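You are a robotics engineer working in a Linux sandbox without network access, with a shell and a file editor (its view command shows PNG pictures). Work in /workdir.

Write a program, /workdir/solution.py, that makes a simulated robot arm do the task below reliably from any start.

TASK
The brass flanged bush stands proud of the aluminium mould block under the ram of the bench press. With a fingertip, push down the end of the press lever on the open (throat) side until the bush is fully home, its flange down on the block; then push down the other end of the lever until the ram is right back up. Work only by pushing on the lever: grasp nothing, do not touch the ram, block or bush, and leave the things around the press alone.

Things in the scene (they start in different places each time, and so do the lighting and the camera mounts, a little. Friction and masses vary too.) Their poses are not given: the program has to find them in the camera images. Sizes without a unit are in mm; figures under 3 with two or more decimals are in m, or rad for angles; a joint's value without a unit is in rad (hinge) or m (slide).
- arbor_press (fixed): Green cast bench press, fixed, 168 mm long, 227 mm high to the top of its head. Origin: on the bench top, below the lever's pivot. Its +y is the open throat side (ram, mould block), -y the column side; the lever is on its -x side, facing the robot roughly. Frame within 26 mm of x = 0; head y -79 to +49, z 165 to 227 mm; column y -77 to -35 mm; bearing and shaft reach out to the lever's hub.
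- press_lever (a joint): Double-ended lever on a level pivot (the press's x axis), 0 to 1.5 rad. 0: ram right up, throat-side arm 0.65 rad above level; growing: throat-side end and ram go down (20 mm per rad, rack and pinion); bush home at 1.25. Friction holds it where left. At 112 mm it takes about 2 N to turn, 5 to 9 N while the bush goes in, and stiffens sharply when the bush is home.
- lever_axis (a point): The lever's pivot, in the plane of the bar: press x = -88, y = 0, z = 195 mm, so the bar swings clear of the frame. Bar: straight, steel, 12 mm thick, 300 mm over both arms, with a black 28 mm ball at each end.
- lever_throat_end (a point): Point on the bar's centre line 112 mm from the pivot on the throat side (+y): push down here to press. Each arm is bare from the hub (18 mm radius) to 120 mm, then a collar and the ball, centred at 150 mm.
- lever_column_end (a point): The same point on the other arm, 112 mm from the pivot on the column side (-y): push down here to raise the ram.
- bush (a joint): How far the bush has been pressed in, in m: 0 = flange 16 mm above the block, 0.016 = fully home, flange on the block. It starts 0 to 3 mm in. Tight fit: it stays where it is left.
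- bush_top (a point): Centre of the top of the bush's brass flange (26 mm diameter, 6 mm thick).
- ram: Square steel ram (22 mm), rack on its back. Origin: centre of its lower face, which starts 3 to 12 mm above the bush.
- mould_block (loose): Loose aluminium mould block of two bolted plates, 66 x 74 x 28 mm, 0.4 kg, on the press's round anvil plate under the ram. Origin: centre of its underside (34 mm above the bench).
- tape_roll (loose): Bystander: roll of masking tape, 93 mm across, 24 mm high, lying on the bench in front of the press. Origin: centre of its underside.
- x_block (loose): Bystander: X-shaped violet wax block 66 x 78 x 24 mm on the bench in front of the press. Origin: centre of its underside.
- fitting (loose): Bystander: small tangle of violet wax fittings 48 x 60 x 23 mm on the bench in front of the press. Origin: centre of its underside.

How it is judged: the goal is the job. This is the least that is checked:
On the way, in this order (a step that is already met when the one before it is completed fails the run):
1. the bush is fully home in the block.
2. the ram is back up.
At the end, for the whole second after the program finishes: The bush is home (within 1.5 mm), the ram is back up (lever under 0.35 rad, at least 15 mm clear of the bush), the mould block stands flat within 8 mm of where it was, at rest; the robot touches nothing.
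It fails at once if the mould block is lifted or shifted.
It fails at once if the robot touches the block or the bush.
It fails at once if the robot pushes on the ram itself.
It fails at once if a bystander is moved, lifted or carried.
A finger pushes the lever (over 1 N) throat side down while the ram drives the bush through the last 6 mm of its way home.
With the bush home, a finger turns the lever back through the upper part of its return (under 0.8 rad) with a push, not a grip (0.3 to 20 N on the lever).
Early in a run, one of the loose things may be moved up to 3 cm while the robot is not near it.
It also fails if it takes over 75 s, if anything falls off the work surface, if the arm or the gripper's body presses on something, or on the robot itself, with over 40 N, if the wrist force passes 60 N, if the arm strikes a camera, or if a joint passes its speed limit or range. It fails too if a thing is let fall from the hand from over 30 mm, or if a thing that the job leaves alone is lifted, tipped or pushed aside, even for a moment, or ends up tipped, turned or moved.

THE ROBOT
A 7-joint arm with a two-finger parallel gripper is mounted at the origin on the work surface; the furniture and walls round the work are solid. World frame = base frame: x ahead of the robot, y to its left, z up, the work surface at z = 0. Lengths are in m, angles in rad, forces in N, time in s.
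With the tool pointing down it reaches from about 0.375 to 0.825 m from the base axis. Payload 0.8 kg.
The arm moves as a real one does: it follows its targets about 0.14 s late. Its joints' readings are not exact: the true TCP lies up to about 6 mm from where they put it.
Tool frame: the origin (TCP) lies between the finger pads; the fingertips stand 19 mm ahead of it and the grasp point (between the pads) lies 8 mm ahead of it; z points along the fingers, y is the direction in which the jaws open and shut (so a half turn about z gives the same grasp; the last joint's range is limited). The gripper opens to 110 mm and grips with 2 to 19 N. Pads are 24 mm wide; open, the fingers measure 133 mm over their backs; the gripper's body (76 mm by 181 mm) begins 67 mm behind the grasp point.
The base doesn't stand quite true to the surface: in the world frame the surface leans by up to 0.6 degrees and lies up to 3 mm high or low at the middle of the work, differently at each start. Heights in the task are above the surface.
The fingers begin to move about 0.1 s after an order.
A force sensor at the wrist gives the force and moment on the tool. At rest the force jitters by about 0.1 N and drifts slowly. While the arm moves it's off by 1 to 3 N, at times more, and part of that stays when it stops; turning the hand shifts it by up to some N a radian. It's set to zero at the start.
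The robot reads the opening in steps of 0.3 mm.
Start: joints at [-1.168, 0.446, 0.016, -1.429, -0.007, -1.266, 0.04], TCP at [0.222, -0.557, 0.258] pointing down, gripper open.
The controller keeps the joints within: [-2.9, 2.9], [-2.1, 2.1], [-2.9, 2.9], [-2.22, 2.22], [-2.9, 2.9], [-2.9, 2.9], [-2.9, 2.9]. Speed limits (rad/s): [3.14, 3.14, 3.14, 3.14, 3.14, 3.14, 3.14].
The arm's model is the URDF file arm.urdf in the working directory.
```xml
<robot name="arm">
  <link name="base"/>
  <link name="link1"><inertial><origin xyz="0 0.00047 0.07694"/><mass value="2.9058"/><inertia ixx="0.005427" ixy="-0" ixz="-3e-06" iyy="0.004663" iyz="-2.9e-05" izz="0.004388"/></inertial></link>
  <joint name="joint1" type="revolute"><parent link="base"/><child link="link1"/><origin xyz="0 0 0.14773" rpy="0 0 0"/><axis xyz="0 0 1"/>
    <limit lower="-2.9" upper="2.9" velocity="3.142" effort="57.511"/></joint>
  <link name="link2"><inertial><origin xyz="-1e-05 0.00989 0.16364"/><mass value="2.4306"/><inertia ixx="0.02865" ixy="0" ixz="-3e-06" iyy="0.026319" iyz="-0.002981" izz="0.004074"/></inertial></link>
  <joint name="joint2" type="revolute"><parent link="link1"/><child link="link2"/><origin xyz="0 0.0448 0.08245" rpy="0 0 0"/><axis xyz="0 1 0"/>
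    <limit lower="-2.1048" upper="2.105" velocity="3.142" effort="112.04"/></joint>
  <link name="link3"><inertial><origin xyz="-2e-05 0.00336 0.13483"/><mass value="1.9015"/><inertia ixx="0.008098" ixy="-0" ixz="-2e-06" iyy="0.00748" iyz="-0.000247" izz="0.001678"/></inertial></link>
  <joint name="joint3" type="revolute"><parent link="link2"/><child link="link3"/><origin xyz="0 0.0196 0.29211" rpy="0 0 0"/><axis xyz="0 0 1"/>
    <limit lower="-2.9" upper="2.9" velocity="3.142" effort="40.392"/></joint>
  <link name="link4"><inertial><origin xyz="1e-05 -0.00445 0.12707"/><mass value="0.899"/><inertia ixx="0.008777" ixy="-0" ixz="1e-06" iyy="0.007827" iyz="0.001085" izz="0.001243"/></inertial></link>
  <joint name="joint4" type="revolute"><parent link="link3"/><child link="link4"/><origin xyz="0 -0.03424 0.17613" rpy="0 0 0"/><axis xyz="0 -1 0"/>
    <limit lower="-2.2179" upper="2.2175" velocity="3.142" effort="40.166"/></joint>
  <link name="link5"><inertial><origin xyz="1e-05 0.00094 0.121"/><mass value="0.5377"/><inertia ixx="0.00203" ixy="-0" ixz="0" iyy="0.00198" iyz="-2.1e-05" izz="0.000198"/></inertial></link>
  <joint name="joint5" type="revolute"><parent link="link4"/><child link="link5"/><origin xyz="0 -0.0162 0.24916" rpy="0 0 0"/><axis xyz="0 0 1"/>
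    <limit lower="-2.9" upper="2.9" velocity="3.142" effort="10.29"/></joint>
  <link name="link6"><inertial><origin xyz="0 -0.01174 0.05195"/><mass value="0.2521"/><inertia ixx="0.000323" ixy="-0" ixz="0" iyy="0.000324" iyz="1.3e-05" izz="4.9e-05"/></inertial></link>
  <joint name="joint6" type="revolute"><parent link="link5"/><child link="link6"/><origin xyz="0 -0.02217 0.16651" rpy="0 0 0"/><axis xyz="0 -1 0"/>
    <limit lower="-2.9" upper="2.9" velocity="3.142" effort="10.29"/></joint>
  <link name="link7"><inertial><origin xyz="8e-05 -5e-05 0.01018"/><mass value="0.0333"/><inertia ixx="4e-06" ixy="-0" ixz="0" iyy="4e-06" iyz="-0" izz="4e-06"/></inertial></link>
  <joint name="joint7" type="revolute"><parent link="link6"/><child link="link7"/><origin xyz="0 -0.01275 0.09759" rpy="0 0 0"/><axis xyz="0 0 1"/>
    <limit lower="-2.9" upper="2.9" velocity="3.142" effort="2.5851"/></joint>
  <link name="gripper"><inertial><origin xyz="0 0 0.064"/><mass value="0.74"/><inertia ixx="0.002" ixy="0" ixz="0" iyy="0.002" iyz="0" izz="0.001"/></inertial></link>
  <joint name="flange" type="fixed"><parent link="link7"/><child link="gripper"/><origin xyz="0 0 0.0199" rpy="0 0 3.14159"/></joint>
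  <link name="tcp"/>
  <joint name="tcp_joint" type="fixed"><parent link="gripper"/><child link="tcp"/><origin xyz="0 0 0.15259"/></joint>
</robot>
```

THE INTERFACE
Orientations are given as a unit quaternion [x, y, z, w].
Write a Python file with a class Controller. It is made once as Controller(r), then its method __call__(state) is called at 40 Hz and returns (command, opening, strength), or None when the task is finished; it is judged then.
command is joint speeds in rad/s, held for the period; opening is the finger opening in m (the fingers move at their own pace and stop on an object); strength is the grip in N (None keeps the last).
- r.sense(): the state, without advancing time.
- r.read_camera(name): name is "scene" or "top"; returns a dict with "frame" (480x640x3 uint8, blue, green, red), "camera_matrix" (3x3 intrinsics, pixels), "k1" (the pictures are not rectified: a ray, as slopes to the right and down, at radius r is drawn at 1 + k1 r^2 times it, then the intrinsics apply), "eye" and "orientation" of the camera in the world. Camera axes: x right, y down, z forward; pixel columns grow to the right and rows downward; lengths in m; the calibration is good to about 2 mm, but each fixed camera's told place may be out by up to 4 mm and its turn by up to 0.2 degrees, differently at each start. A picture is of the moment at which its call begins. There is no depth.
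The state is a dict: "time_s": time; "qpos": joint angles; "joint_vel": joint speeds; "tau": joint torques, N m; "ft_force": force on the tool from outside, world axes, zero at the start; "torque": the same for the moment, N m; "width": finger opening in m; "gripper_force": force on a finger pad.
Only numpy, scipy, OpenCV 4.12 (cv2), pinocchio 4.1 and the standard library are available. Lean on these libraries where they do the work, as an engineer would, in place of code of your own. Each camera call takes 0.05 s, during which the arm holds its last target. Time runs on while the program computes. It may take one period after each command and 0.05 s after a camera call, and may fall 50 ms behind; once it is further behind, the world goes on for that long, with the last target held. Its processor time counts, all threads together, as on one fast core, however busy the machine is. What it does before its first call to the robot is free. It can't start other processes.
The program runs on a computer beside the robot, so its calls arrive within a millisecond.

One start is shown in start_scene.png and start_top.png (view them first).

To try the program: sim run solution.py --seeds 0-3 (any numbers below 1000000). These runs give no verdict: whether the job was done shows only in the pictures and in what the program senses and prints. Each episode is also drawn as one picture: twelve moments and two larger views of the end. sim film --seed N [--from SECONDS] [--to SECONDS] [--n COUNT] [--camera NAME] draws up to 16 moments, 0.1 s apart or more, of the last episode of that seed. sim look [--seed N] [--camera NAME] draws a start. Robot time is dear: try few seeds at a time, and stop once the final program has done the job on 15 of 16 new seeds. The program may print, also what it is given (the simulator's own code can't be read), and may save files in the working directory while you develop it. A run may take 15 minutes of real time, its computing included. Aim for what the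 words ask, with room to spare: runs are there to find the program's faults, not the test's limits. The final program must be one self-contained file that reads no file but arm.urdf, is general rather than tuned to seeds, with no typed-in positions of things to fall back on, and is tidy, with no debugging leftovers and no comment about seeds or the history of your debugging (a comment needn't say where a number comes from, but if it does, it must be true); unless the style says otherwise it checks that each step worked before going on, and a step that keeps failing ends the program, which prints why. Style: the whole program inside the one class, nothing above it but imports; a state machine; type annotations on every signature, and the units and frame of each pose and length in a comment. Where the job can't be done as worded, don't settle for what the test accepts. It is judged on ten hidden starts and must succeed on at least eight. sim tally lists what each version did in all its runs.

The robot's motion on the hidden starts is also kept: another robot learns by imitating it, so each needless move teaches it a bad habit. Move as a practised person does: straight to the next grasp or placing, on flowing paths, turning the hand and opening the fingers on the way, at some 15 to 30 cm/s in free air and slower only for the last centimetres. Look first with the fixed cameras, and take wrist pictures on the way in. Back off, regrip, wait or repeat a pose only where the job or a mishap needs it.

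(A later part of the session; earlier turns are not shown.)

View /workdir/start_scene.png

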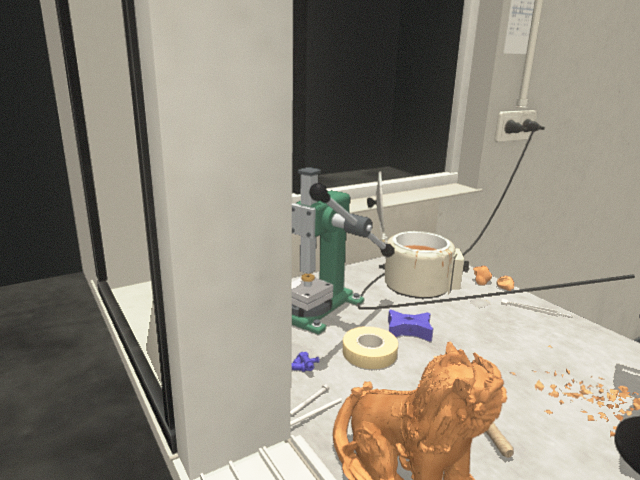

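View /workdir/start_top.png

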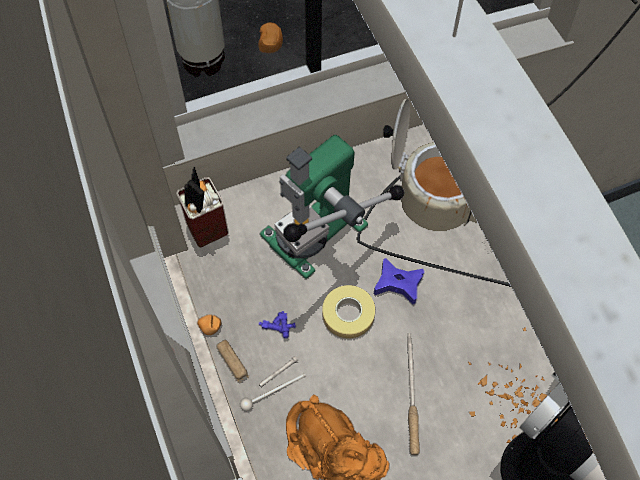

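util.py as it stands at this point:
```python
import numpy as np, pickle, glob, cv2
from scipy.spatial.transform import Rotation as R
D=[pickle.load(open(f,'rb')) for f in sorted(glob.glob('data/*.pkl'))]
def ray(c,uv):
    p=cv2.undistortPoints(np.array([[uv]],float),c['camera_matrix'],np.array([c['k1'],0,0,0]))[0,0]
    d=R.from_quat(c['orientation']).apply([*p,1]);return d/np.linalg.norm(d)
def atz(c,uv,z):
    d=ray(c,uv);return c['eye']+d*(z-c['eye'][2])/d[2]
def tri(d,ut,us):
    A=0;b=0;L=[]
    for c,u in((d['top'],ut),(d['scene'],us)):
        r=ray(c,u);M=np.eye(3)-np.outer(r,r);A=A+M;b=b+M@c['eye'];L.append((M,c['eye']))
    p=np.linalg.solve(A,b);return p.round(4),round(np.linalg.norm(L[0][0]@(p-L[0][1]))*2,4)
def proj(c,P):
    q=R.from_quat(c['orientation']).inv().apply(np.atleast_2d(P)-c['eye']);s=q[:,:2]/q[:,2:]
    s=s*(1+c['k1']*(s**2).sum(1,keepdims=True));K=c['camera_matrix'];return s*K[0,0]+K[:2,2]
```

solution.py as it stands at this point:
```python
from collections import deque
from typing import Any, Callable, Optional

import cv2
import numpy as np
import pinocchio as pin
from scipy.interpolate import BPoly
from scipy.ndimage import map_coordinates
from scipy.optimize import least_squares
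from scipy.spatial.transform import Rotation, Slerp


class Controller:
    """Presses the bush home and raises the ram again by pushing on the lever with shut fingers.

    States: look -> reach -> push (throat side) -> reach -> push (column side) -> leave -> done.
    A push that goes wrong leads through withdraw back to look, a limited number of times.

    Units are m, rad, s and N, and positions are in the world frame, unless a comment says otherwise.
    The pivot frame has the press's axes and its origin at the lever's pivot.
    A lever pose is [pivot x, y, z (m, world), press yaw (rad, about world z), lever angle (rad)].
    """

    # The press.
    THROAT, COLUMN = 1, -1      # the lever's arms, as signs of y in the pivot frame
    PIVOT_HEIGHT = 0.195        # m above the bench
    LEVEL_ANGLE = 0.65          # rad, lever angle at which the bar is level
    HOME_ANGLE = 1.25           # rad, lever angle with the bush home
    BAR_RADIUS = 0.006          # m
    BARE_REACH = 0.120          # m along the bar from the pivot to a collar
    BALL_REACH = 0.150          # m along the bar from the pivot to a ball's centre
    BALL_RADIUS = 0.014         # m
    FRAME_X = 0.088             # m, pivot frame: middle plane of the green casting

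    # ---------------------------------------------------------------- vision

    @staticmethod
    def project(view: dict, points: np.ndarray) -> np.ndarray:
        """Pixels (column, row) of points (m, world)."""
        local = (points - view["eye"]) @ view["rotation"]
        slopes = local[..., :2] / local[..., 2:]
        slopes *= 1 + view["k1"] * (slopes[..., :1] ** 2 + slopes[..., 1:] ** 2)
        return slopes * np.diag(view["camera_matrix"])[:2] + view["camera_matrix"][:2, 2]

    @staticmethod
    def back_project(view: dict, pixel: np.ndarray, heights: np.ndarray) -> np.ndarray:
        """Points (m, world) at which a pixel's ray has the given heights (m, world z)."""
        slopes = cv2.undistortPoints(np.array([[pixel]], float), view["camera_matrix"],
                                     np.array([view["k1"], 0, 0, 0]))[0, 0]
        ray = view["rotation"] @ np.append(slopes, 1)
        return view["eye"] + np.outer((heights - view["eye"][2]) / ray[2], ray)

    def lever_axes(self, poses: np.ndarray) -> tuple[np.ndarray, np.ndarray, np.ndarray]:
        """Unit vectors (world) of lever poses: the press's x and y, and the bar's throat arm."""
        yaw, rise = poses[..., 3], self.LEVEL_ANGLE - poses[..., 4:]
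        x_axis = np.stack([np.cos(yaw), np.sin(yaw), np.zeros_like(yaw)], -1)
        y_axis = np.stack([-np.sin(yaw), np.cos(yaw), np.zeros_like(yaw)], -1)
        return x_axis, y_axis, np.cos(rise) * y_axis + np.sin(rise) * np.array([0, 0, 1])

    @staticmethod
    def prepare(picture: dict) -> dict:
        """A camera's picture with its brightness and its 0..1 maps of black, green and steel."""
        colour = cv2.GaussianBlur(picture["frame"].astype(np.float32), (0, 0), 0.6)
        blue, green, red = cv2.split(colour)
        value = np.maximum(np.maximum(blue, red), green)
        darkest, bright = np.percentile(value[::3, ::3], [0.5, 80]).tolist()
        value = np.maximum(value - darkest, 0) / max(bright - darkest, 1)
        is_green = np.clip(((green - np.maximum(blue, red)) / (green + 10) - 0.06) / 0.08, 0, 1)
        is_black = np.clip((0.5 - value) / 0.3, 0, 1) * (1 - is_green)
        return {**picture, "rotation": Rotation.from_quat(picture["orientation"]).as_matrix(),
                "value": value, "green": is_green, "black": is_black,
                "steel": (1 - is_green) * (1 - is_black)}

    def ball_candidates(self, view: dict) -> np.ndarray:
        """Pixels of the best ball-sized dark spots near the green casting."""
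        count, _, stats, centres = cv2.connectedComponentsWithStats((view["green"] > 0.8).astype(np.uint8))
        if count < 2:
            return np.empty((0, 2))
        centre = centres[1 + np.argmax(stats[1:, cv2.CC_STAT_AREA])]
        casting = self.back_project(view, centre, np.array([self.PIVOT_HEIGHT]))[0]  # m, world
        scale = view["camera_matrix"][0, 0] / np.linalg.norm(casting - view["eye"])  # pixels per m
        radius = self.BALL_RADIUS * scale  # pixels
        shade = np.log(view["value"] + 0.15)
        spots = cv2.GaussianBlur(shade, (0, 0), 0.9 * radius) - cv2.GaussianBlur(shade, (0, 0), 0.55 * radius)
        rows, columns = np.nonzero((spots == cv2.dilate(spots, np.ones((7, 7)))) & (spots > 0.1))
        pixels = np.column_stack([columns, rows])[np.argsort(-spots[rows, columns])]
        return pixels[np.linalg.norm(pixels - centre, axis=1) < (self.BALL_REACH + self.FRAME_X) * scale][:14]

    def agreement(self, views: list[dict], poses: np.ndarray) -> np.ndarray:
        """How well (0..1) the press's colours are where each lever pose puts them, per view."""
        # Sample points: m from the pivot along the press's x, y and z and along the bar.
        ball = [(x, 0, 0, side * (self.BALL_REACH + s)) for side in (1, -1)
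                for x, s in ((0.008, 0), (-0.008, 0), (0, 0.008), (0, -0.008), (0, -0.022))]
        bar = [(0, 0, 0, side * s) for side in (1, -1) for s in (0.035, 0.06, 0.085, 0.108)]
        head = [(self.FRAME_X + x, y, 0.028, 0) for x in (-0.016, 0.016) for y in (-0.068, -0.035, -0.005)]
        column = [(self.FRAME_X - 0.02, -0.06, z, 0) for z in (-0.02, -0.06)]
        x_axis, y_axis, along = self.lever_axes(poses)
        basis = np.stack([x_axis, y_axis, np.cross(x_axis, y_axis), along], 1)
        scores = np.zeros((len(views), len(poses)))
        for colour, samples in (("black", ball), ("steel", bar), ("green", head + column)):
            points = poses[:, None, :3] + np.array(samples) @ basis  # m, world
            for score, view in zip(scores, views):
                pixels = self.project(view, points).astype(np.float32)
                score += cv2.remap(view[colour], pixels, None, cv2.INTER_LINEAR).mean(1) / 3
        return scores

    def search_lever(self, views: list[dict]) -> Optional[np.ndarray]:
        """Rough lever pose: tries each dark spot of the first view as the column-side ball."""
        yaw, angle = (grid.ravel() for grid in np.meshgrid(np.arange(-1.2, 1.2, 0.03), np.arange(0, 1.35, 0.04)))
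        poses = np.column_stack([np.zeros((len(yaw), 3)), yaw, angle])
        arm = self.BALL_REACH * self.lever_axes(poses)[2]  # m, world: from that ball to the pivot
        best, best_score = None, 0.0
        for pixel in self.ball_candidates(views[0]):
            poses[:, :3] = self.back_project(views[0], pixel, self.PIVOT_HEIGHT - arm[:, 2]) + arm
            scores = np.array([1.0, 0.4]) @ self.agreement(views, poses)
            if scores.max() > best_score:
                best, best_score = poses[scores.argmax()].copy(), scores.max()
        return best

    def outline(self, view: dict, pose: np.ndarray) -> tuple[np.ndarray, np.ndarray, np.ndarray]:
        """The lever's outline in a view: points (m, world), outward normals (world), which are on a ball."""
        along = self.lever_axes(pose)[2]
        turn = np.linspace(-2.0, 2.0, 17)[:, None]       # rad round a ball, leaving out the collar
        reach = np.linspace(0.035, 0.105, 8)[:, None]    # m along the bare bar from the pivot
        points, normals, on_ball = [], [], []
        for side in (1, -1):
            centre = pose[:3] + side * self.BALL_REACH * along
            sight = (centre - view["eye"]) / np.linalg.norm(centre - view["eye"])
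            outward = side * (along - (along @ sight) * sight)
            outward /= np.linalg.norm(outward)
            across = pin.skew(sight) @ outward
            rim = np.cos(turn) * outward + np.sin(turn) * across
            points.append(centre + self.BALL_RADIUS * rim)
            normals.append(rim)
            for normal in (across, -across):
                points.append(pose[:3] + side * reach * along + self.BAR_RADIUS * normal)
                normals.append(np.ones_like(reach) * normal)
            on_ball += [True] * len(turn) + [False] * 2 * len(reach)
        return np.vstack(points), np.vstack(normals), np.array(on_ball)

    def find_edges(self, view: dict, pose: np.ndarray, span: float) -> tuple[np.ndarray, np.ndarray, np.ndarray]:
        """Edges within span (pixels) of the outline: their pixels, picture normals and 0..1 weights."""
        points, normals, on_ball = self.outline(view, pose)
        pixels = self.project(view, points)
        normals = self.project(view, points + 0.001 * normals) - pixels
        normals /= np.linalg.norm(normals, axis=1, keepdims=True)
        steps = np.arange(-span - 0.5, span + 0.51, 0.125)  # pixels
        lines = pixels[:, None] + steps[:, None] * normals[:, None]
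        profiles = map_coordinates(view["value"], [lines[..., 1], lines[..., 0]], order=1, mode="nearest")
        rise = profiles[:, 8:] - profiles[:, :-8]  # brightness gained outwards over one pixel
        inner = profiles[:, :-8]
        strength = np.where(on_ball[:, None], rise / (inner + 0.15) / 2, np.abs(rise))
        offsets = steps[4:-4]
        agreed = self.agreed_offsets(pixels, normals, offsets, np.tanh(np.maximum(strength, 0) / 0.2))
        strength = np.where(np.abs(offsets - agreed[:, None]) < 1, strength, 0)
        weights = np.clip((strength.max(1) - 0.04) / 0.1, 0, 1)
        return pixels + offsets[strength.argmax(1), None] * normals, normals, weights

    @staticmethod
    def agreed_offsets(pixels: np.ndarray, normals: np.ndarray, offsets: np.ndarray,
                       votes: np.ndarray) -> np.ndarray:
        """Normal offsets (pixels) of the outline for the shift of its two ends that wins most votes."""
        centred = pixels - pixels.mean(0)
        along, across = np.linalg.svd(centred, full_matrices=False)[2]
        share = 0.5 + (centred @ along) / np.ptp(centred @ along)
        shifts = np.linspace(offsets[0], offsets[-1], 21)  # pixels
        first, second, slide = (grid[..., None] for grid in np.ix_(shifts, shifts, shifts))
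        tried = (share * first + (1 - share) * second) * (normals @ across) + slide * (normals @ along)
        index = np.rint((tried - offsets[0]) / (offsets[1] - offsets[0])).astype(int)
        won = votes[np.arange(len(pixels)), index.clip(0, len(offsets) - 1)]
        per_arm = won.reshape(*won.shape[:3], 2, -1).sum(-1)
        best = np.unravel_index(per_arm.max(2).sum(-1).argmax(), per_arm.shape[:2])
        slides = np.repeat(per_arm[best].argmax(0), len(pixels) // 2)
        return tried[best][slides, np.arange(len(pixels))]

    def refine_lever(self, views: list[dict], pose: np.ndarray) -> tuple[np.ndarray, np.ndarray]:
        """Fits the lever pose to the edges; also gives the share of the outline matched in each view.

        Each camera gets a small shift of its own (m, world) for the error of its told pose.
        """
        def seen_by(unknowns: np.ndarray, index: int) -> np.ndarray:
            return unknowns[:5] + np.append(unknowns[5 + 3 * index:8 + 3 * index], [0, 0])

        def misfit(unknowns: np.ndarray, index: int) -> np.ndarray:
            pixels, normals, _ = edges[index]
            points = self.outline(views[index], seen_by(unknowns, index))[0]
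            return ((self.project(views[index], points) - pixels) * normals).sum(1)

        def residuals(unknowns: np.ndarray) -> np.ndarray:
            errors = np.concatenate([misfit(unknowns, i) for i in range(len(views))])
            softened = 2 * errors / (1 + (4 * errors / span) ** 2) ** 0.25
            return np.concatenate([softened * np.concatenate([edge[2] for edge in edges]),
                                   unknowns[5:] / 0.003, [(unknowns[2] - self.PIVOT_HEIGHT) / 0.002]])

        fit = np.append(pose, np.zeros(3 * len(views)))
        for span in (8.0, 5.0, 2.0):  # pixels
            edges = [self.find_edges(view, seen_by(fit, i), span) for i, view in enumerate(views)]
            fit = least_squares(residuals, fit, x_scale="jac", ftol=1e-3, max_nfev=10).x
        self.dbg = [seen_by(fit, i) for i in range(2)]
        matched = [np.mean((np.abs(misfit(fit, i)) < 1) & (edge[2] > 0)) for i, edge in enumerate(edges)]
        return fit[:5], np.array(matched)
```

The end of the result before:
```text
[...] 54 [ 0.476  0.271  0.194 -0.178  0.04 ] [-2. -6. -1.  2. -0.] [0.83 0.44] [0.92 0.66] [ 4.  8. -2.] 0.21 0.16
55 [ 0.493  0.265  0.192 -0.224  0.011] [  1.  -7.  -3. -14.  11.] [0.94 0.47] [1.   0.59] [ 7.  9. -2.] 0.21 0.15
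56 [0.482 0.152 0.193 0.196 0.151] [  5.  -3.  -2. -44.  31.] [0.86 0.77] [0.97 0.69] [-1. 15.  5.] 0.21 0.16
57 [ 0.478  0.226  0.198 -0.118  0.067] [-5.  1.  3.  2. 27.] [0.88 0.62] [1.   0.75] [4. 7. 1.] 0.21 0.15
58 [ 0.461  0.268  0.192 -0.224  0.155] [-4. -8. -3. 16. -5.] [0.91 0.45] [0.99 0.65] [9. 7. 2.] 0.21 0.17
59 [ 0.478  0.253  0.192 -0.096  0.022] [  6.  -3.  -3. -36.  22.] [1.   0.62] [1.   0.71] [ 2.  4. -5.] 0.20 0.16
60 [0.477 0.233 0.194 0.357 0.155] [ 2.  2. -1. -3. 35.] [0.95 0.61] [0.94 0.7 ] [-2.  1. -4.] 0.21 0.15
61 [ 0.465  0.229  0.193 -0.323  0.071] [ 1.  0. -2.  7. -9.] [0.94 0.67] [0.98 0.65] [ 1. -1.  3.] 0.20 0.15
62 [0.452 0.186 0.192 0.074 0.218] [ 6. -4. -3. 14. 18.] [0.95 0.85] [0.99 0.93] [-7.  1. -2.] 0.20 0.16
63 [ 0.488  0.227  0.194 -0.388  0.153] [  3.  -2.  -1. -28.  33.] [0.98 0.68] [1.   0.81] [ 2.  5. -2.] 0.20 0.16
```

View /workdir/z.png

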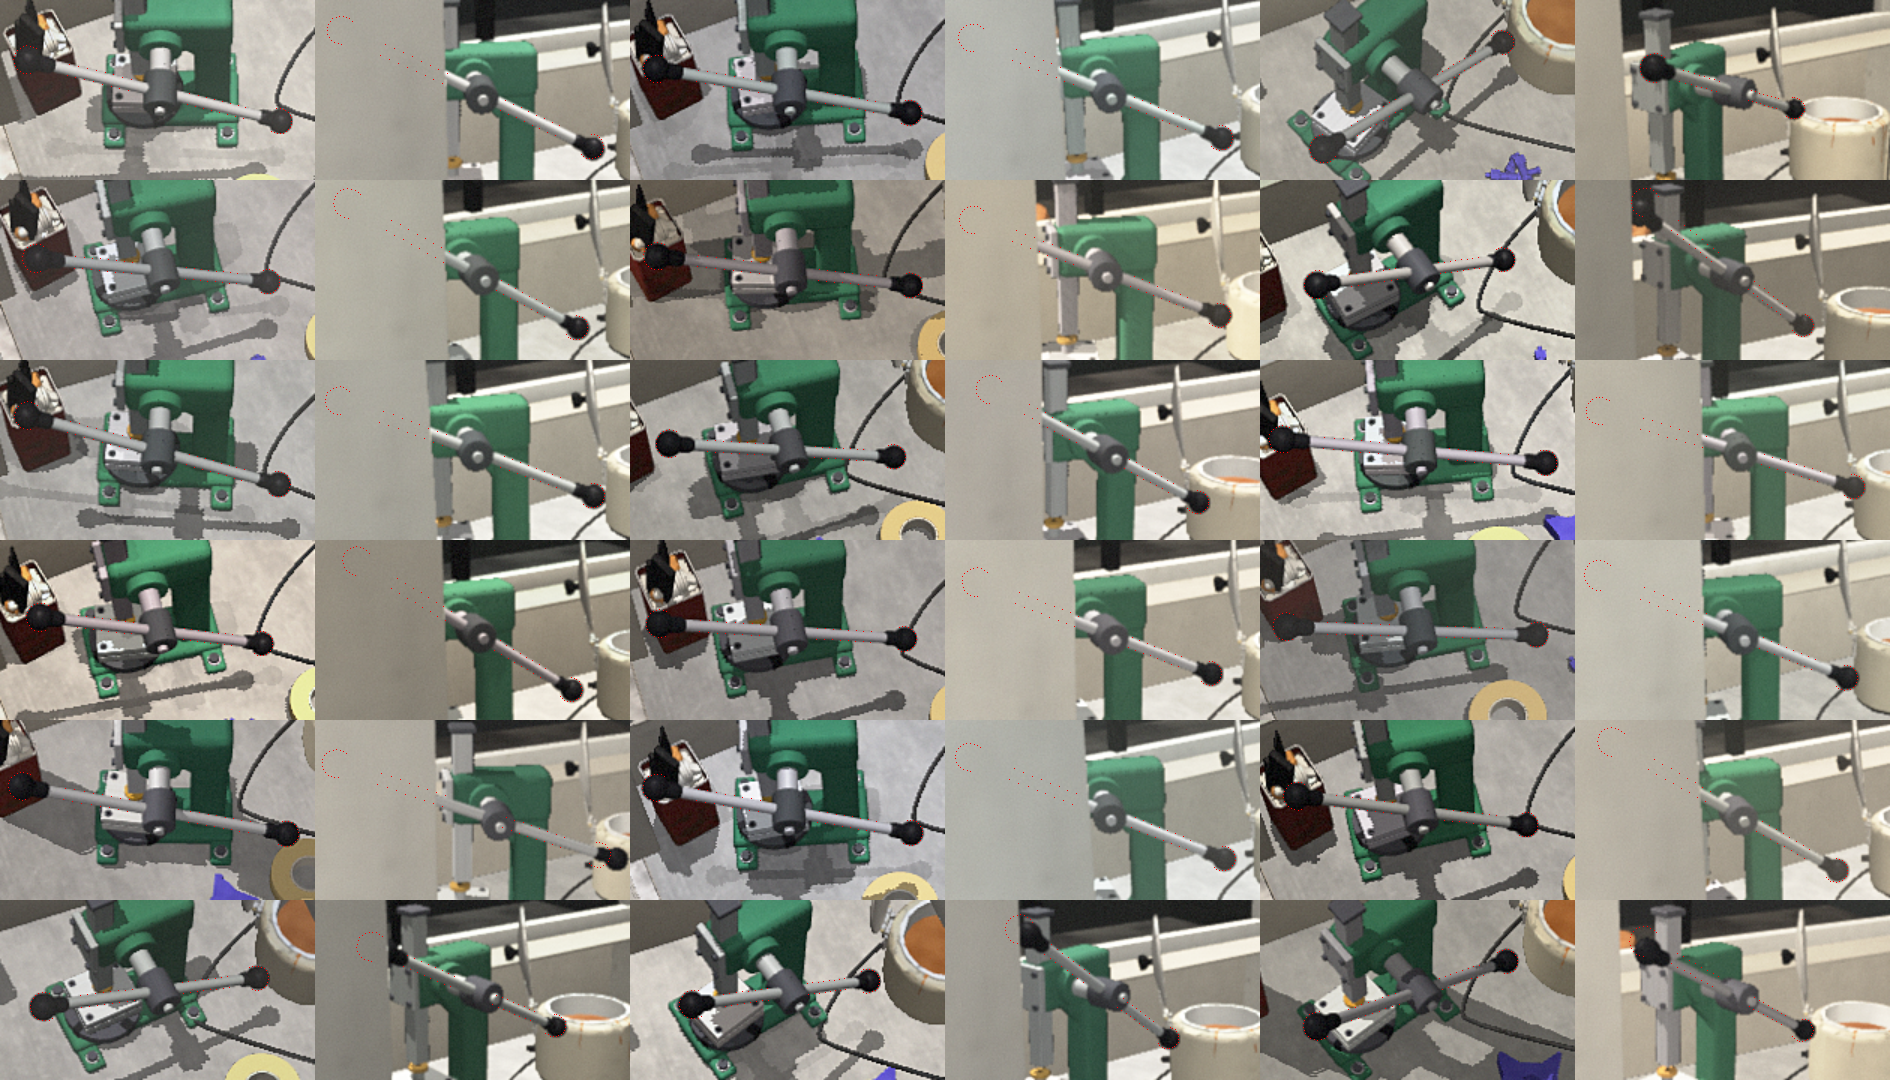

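```bash
cd /workdir; sim look --seed 19 --camera x; python -c "
from util import *
d=D[2];im=d['top']['frame'];im=(255*(im/255.)**.6).astype(np.uint8)
a=cv2.resize(im[:,0:320],None,fx=2,fy=2,interpolation=cv2.INTER_CUBIC);b=cv2.resize(d['scene']['frame'][:,0:400],None,fx=2,fy=2)
for y,col in((.48,(0,0,255)),(.54,(255,0,0))):
  for z in (0,.15,.3):
    P=np.array([[x,y,z] for x in np.arange(.1,.71,.05)])
    for I,n in((a,'top'),(b,'scene')):
      for u in proj(d[n],P): cv2.circle(I,tuple((u*2).astype(int)),2,col,-1)
cv2.imwrite('z.png',np.hstack([a,b]))
# pillar edge by parallax
A=0;B=0
for d in D:
    g=d['scene']['frame'][60:70].mean((0,2));x=240+np.argmin(np.diff(g[240:330]))+.5
    r=ray(d['scene'],(x,65))[:2];r/=np.linalg.norm(r);M=np.eye(2)-np.outer(r,r);A=A+M;B=B+M@d['scene']['eye'][:2];print(x,r,d['scene']['eye'])
print(np.linalg.solve(A,B))
"
```

View /workdir/z.png

```text
284.5 [ 0.88362835 -0.468189  ] [-0.16628881  0.64873433  0.45612419]
270.5 [ 0.88926739 -0.4573877 ] [-0.19017965  0.62560036  0.45818737]
267.5 [ 0.90132939 -0.4331343 ] [-0.18500394  0.63868401  0.45345116]
262.5 [ 0.88525919 -0.46509802] [-0.18527288  0.62817853  0.45162968]
[-0.06915863  0.57770137]
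refused: cameras: scene, top
```

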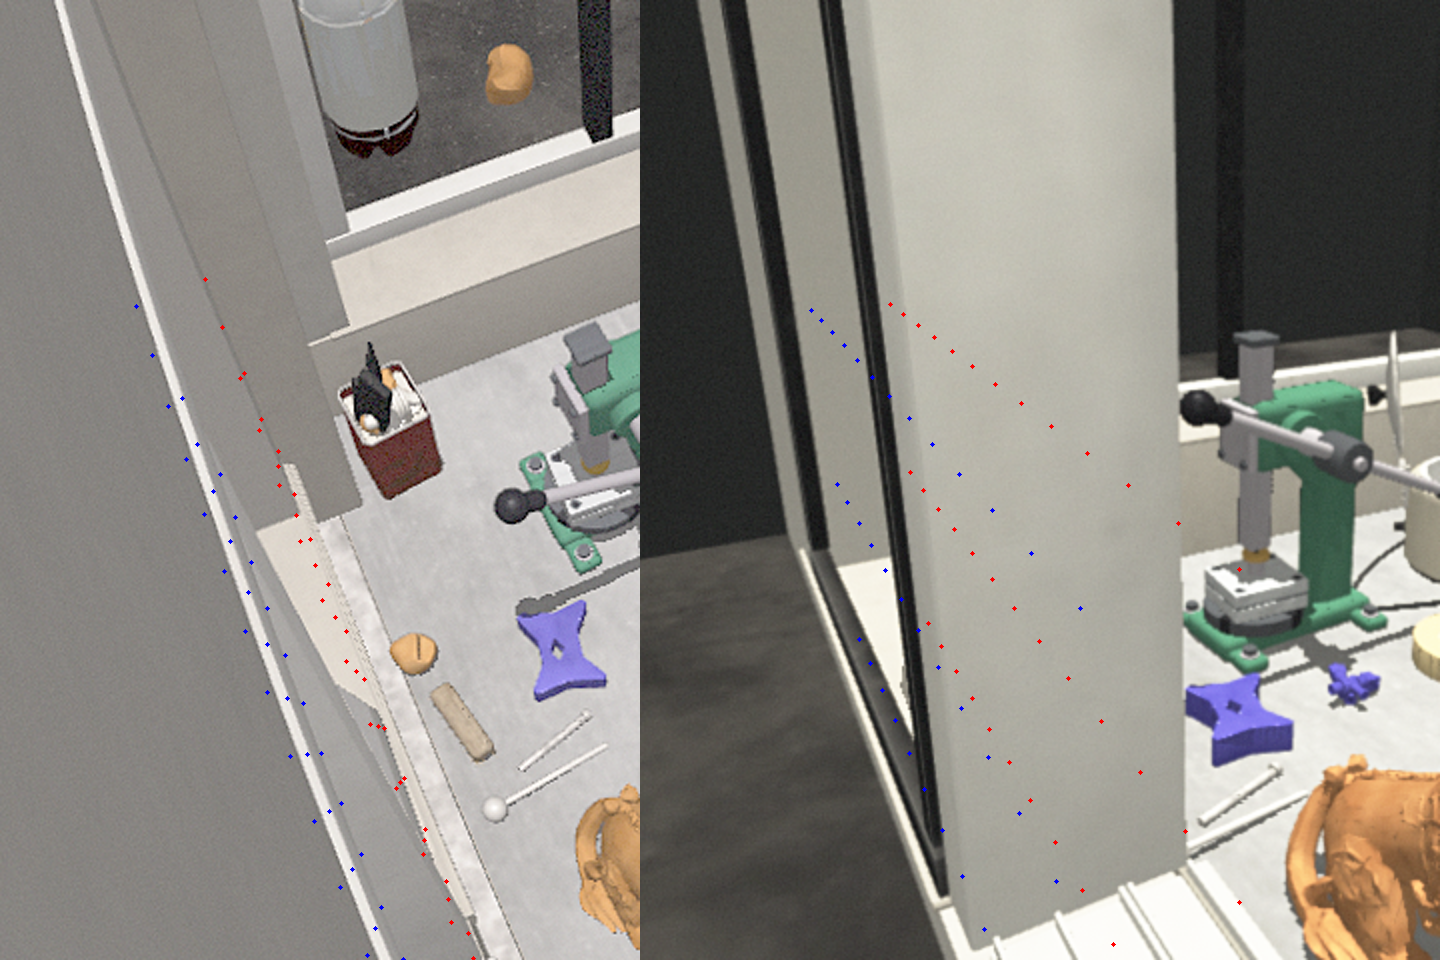

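```bash
cd /workdir; python - <<'E'
s=open('solution.py').read()
s=s.replace("        self.dbg = [seen_by(fit, i) for i in range(2)]\n","")
motion='''    # The hand and how it pushes.
    PERIOD = 0.025              # s
    TIP_AHEAD = 0.019           # m from the TCP to the fingertips, along tool z
    TIP_HALF = 0.007            # m, half thickness of the shut fingertips, along tool y
    PUSH_REACH = 0.104          # m along the bar from the pivot to the middle of the fingertips
    FOLLOW = 0.22               # share of the bar's slope by which the hand tilts, to keep off the hub
    STAND_OFF = 0.16            # rad of lever turn short of the bar at which a push begins
    FREE_SPEED = 0.29           # m/s in free air
    TOUCH_SPEED = 0.04          # m/s when meeting the bar
    PUSH_SPEED = 0.09           # m/s while turning the lever
    SEAT_SPEED = 0.018          # m/s when nearing a stop
    ACCELERATION = 0.6          # m/s^2
    TOUCH_FORCE = 1.0           # N
    STOP_FORCE = {THROAT: 19.0, COLUMN: 7.0}    # N normal to the bar that mean a stop is reached
    STOP_ANGLE = {THROAT: HOME_ANGLE, COLUMN: 0.0}  # rad, lever angles of the stops
    STOP_WINDOW = 0.13          # rad by which a felt stop may differ from its angle
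    BUMP_FORCE = 15.0           # N that mean an unplanned contact
    MAX_FAILURES = 3

    def __init__(self, r: Any) -> None:
        self.model = pin.buildModelFromUrdf("arm.urdf")
        self.data = self.model.createData()
        tcp = self.model.frames[self.model.getFrameId("tcp")]
        ahead = pin.SE3(np.eye(3), np.array([0, 0, self.TIP_AHEAD]))  # m, tool frame
        self.tip_frame = self.model.addFrame(
            pin.Frame("tip", tcp.parentJoint, tcp.placement * ahead, pin.FrameType.OP_FRAME))
        self.data = self.model.createData()
        self.robot = r
        self.joints = np.array(r.sense()["qpos"])   # rad, the joint target commanded so far
        self.goal = self.tip_pose(self.joints)      # fingertip pose to command next (m, world)
        self.lever = np.zeros(5)                    # lever pose, as last seen or felt
        self.side = self.THROAT                     # the arm being worked on
        self.path: deque[pin.SE3] = deque()         # fingertip poses (m, world), one per period
        self.forces: deque[np.ndarray] = deque(maxlen=6)  # latest wrist forces (N, world)
        self.tare = np.zeros(3)                     # N, world: wrist force just before a push
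        self.angle = 0.0                            # rad, lever angle that the goal stands for
        self.speed = 0.0                            # m/s of the goal along the push
        self.touched = False                        # whether this push has met the bar
        self.held = 0.0                             # s spent against a stop
        self.slack = 0.0                            # rad pushed without the resistance expected
        self.failures = 0
        self.step: Optional[Callable[[dict], None]] = self.look  # the state; None when done

    def __call__(self, state: dict) -> Optional[tuple[np.ndarray, float, float]]:
        self.forces.append(np.array(state["ft_force"]))
        if self.step is not None:
            self.step(state)
        if self.step is None:
            return None
        return self.joint_speeds(), 0.0, 10.0

    # ---------------------------------------------------------------- states

    def look(self, state: dict) -> None:
        """Finds the lever with the two fixed cameras."""
        views = [self.prepare(self.robot.read_camera(name)) for name in ("top", "scene")]
        pose = self.search_lever(views)
        if pose is not None:
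            pose, matched = self.refine_lever(views, pose)
            if matched[0] > 0.55 and self.agreement(views, pose[None])[0, 0] > 0.65:
                self.lever = pose
                print(f"lever found: pivot {pose[:3].round(3)} m, yaw {pose[3]:.2f} rad, angle {pose[4]:.2f} rad")
                self.plan_reach()
                self.step = self.reach
                return
        self.count_failure("the lever is not recognised in the pictures")
        if self.failures >= self.MAX_FAILURES:
            self.step = None

    def reach(self, state: dict) -> None:
        """Moves through free air to just above the bar and runs on into the push."""
        if len(self.path) < self.guarded and np.linalg.norm(self.forces[-1]) > self.BUMP_FORCE:
            self.abandon("the hand met something on its way to the lever")
            return
        self.goal = self.path.popleft()
        if not self.path:
            self.tare = np.mean(self.forces, axis=0)
            self.angle = self.lever[4] - self.side * self.STAND_OFF
            self.speed, self.touched, self.held, self.slack = self.TOUCH_SPEED, False, 0.0, 0.0
            self.step = self.push

    def push(self, state: dict) -> None:
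        """Follows the lever's arc downwards until its stop is felt at the right angle."""
        felt = self.felt_angle(state)
        load = np.mean([self.forces[-1], self.forces[-2]], axis=0) - self.tare
        force = load @ self.bar_axes(felt)[1]
        stop_force = self.STOP_FORCE[self.side]
        left = self.side * (self.STOP_ANGLE[self.side] - felt)   # rad from the finger to the stop
        turned = self.side * (felt - self.lever[4])              # rad since the bar was to be met
        self.touched |= force > self.TOUCH_FORCE
        self.held = self.held + self.PERIOD if force > 0.85 * stop_force else 0.0
        pressing = self.side == self.THROAT and felt > self.LEVEL_ANGLE and turned > self.STOP_WINDOW
        self.slack = self.slack + self.PERIOD if pressing and force < 2 * self.TOUCH_FORCE else 0.0

        if self.held > 0.14 and abs(left) < self.STOP_WINDOW:
            self.finish_push(felt, force)
        elif self.held > 1.0:
            self.abandon(f"the lever is stuck at {felt:.2f} rad")
        elif np.linalg.norm(load) > stop_force + self.BUMP_FORCE:
            self.abandon(f"the hand is jammed at {felt:.2f} rad")
        elif left < -self.STOP_WINDOW or self.slack > 0.2:
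            self.abandon("the finger missed the lever or slipped off it")
        else:
            ahead = self.side * (self.STOP_ANGLE[self.side] - self.angle) * self.PUSH_REACH  # m of arc
            wanted = self.PUSH_SPEED if self.touched or turned > 0.05 else self.TOUCH_SPEED
            wanted = min(wanted, self.SEAT_SPEED + 4.0 * max(ahead - 0.006, 0))
            wanted *= np.clip((stop_force - force) / (0.35 * stop_force), -0.5, 1)
            self.speed = min(wanted, self.speed + 0.5 * self.ACCELERATION * self.PERIOD)
            self.angle += self.side * self.speed * self.PERIOD / self.PUSH_REACH
            self.goal = self.push_pose(self.angle)

    def leave(self, state: dict) -> None:
        """Lifts the finger clear of the lever, which ends the job."""
        if self.path:
            self.goal = self.path.popleft()
        else:
            self.step = None

    def withdraw(self, state: dict) -> None:
        """Takes the hand out of the cameras' view of the lever after a mishap."""
        if self.path:
            self.goal = self.path.popleft()
        else:
            self.step = self.look if self.failures < self.MAX_FAILURES else None

    # ----------------------------------------------------------- transitions

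    def finish_push(self, felt: float, force: float) -> None:
        """Goes on from a stop: over the hub to the other arm, or up and away."""
        print(f"{'bush home' if self.side == self.THROAT else 'ram up'}: {force:.0f} N at {felt:.2f} rad")
        self.lever[4] = self.STOP_ANGLE[self.side]
        lift = self.goal.translation + [0, 0, 0.06]  # m, world
        if self.side == self.THROAT:
            self.side = self.COLUMN
            self.plan_approach([lift], 0.05)
            self.step = self.reach
        else:
            self.plan_path([], pin.SE3(self.goal.rotation, lift), 0.0)
            self.step = self.leave

    def count_failure(self, reason: str) -> None:
        """Reports a failed step."""
        self.failures += 1
        print(f"{'giving up' if self.failures >= self.MAX_FAILURES else 'trying again'}: {reason}")

    def abandon(self, reason: str) -> None:
        """Breaks off a move: straight up, then aside on the robot's side of the lever."""
        self.count_failure(reason)
        x_axis, y_axis, _ = self.lever_axes(self.lever)
        aside = self.lever[:3] - 0.03 * x_axis - 0.28 * y_axis + [0, 0, 0.14]  # m, world
        above = np.append(self.goal.translation[:2], aside[2] + 0.04)          # m, world
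        self.plan_path([above, above], pin.SE3(self.push_pose(self.LEVEL_ANGLE).rotation, aside), 0.0)
        self.step = self.withdraw

    # ---------------------------------------------------------------- motion

    def bar_axes(self, angle: float) -> tuple[np.ndarray, np.ndarray]:
        """Unit vectors (world) at a lever angle: out along the arm worked on, and the bar's upward normal."""
        x_axis, _, along = self.lever_axes(np.append(self.lever[:4], angle))
        return self.side * along, np.cross(x_axis, along)

    def push_pose(self, angle: float) -> pin.SE3:
        """Fingertip pose (m, world) resting on the bar at a lever angle, the pads' width across the bar."""
        rise = self.LEVEL_ANGLE - angle
        outward, normal = self.bar_axes(angle)
        height = self.BAR_RADIUS + self.TIP_HALF * abs(np.sin((1 - self.FOLLOW) * rise))  # m above the bar's axis
        turn = Rotation.from_euler("ZX", [self.lever[3], np.pi + self.FOLLOW * rise])
        return pin.SE3(turn.as_matrix(), self.lever[:3] + self.PUSH_REACH * outward + height * normal)

    def felt_angle(self, state: dict) -> float:
        """The lever angle (rad) that the measured fingertip position stands for."""
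        lag = self.tip_pose(np.array(state["qpos"])).translation - self.goal.translation  # m, world
        outward, normal = self.bar_axes(self.angle)
        return self.angle - self.side * np.arctan2(lag @ normal, self.PUSH_REACH + lag @ outward)

    def plan_reach(self) -> None:
        """Plans a swing round the base, rising above the lever, to the arm worked on."""
        start, end = self.goal.translation, self.push_pose(self.lever[4]).translation  # m, world
        via = (2 * start + end) / 3
        via[:2] *= np.linalg.norm(end[:2]) / np.linalg.norm(via[:2])
        via[2] = self.lever[2] + 0.19
        self.plan_approach([via], 0.09)

    def plan_approach(self, via: list[np.ndarray], run_in: float) -> None:
        """Plans a path past via (m, world) that comes down on the bar along its normal, from run_in (m)."""
        angle = self.lever[4] - self.side * self.STAND_OFF
        end = self.push_pose(angle)
        normal = self.bar_axes(angle)[1]
        self.plan_path(via + [end.translation + share * run_in * normal for share in (1.0, 0.5)],
                       end, self.TOUCH_SPEED)
        self.guarded = len(self.path) - 16

    def plan_path(self, via: list[np.ndarray], end: pin.SE3, end_speed: float) -> None:
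        """Times a Bezier curve from the present goal to end, with via (m, world) as control points."""
        share = np.linspace(0, 1, 400)
        points = BPoly(np.array([self.goal.translation, *via, end.translation])[:, None], [0, 1])(share)
        pieces = np.linalg.norm(np.diff(points, axis=0), axis=1) + 1e-9
        length = np.append(0, np.cumsum(pieces))  # m along the curve
        bend = np.linalg.norm(np.gradient(np.gradient(points, length, axis=0), length, axis=0), axis=1)
        limit = np.minimum(self.FREE_SPEED ** 2, self.ACCELERATION / (bend + 1e-6))  # speed squared
        limit[0], limit[-1] = 0.0, end_speed ** 2
        speed = np.sqrt((limit + 2 * self.ACCELERATION * np.abs(length[:, None] - length)).min(1))
        times = np.append(0, np.cumsum(2 * pieces / (speed[1:] + speed[:-1])))
        ticks = np.linspace(0, times[-1], int(times[-1] / self.PERIOD) + 2)[1:]
        done = np.interp(ticks, times, length / length[-1])
        places = np.column_stack([np.interp(ticks, times, column) for column in points.T])
        turns = Slerp([0, 1], Rotation.from_matrix([self.goal.rotation, end.rotation]))(done ** 2 * (3 - 2 * done))
        self.path = deque(pin.SE3(turn, place) for turn, place in zip(turns.as_matrix(), places))

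    def tip_pose(self, joints: np.ndarray) -> pin.SE3:
        """Pose (m, world) of the point between the fingertips, with the tool's axes."""
        pin.framesForwardKinematics(self.model, self.data, joints)
        return self.data.oMf[self.tip_frame].copy()

    def joint_speeds(self) -> np.ndarray:
        """Joint speeds (rad/s) that bring the joint target to the goal in one period, elbow kept upright."""
        joints = self.joints.copy()
        joints[2] *= 0.9
        for _ in range(3):
            error = pin.log6(self.tip_pose(joints).actInv(self.goal)).vector
            jacobian = pin.computeFrameJacobian(self.model, self.data, joints, self.tip_frame, pin.LOCAL)
            joints += jacobian.T @ np.linalg.solve(jacobian @ jacobian.T + 1e-5 * np.eye(6), error)
        joints = np.clip(joints, self.model.lowerPositionLimit + 0.03, self.model.upperPositionLimit - 0.03)
        speeds = (joints - self.joints) / self.PERIOD
        speeds /= max(1.0, np.max(np.abs(speeds) / (0.6 * self.model.velocityLimit)))
        self.joints = self.joints + speeds * self.PERIOD
        return speeds

'''
s=s.replace("    # ---------------------------------------------------------------- vision",motion+"    # ---------------------------------------------------------------- vision")
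s=s.replace("""        self.data = self.model.createData()
        tcp =""","        tcp =")
open('solution.py','w').write(s)
E
cat > mkdev.py <<'E'
import sys
s=open('solution.py').read().replace("class Controller:","class Base:")
s+='''

import pickle, time
class Controller(Base):
    def __init__(s, r):
        s.log=[]; s.shots=[]; s.last=None; s.tail=0; s.raw=[]
        super().__init__(r)
    def prepare(s,p):
        s.raw.append(p); return Base.prepare(p)
    def shot(s,st): s.shots.append(dict(top=s.robot.read_camera("top"),scene=s.robot.read_camera("scene"),state=st,lever=s.lever.copy()))
    def finish_push(s,f,F):
        s.shot(s.st); super().finish_push(f,F)
    def __call__(s, st):
        s.st=st; name=s.step.__name__ if s.step else "done"
        felt=s.felt_angle(st) if name=="push" else np.nan
        out=super().__call__(st)
        s.log.append(dict(st,name=name,felt=felt,angle=s.angle,side=s.side,tare=s.tare,cmd=s.joints.copy(),lever=s.lever.copy(),goal=s.goal.translation.copy(),tip=s.tip_pose(np.array(st["qpos"])).translation.copy()))
        if out is None:
            s.shot(st); f="/workdir/logs/%d.pkl"%time.time_ns(); print(f)
            pickle.dump(dict(log=s.log,shots=s.shots,raw=s.raw),open(f,"wb"))
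        return out
'''
open('dev.py','w').write(s)
E
mkdir -p logs
cat > kin.py <<'E'
from util import *
from solution import Controller
import io,contextlib
class Rb:
    def sense(s): return D[0]['state']
def simulate(p):
    c=Controller(Rb());c.lever=p.copy();c.plan_reach();c.step=c.reach;q=c.joints.copy();th=p[4];out=[]
    for k in range(3000):
        st=dict(qpos=q.copy(),ft_force=np.zeros(3),width=0.)
        if c.step==c.push:
            f=c.felt_angle(st)
            if c.side*(f-th)>-1e-3:
                th=np.clip(f,0,1.25);F=2+(5 if c.side>0 and f>.5 else 0)+max(0,c.side*(f-c.STOP_ANGLE[c.side]))*500
                st['ft_force']=F*c.bar_axes(f)[1]
        name=c.step.__name__
        with contextlib.redirect_stdout(io.StringIO()): o=c(st)
        if o is None:break
        q+=(c.joints-q)*.17;T=c.tip_pose(q);out.append((q.copy(),o[0],T,th,name,c.side))
    return c,out
if __name__=='__main__':
  for i,p in list(enumerate(np.load('poses.npy')))[::4]:
    c,o=simulate(p);Q=np.array([x[0] for x in o]);V=np.array([x[1] for x in o])
    print(i,len(o)*.025,c.failures,np.abs(Q).max(0).round(2),np.abs(V).max(0).round(2))
E
python kin.py
```

```text
0 11.075000000000001 0 [1.17 0.61 0.13 1.96 0.16 1.42 1.03] [0.58 0.44 0.14 0.31 0.2  0.44 0.34]
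4 11.100000000000001 0 [1.17 0.64 0.12 1.9  0.16 1.43 0.99] [0.57 0.42 0.13 0.31 0.2  0.42 0.35]
8 11.15 0 [1.17 0.48 0.15 1.82 0.18 1.41 0.57] [0.6  0.34 0.17 0.25 0.22 0.42 0.41]
12 11.200000000000001 0 [1.17 0.57 0.13 1.84 0.17 1.4  0.77] [0.57 0.37 0.15 0.24 0.22 0.41 0.34]
16 11.15 0 [1.17 0.55 0.14 1.91 0.18 1.39 0.82] [0.58 0.39 0.16 0.25 0.23 0.42 0.33]
20 10.925 0 [1.17 0.47 0.15 1.92 0.18 1.39 0.71] [0.62 0.36 0.18 0.26 0.23 0.43 0.39]
24 10.925 0 [1.17 0.48 0.15 1.91 0.18 1.39 0.72] [0.61 0.36 0.18 0.25 0.23 0.43 0.39]
28 11.275 0 [1.17 0.68 0.12 1.9  0.14 1.45 1.07] [0.56 0.45 0.13 0.33 0.18 0.42 0.36]
32 10.925 0 [1.17 0.6  0.12 1.9  0.17 1.4  0.9 ] [0.57 0.4  0.14 0.28 0.21 0.42 0.33]
36 11.05 0 [1.17 0.5  0.15 1.95 0.18 1.39 0.81] [0.61 0.39 0.17 0.25 0.23 0.43 0.35]
40 11.225000000000001 0 [1.17 0.64 0.13 1.91 0.15 1.44 1.03] [0.57 0.44 0.14 0.32 0.19 0.43 0.35]
44 10.75 0 [1.17 0.45 0.16 1.87 0.17 1.42 0.37] [0.64 0.41 0.2  0.3  0.21 0.48 0.49]
48 10.925 0 [1.17 0.46 0.15 1.85 0.18 1.4  0.59] [0.61 0.35 0.18 0.26 0.22 0.43 0.42]
52 11.25 0 [1.17 0.64 0.13 1.95 0.15 1.43 1.06] [0.57 0.45 0.14 0.32 0.19 0.43 0.34]
56 10.775 0 [1.17 0.45 0.15 1.81 0.17 1.41 0.47] [0.6  0.36 0.17 0.25 0.22 0.45 0.45]
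60 11.0 0 [1.17 0.46 0.15 1.74 0.17 1.41 0.44] [0.61 0.34 0.17 0.25 0.21 0.43 0.43]
```

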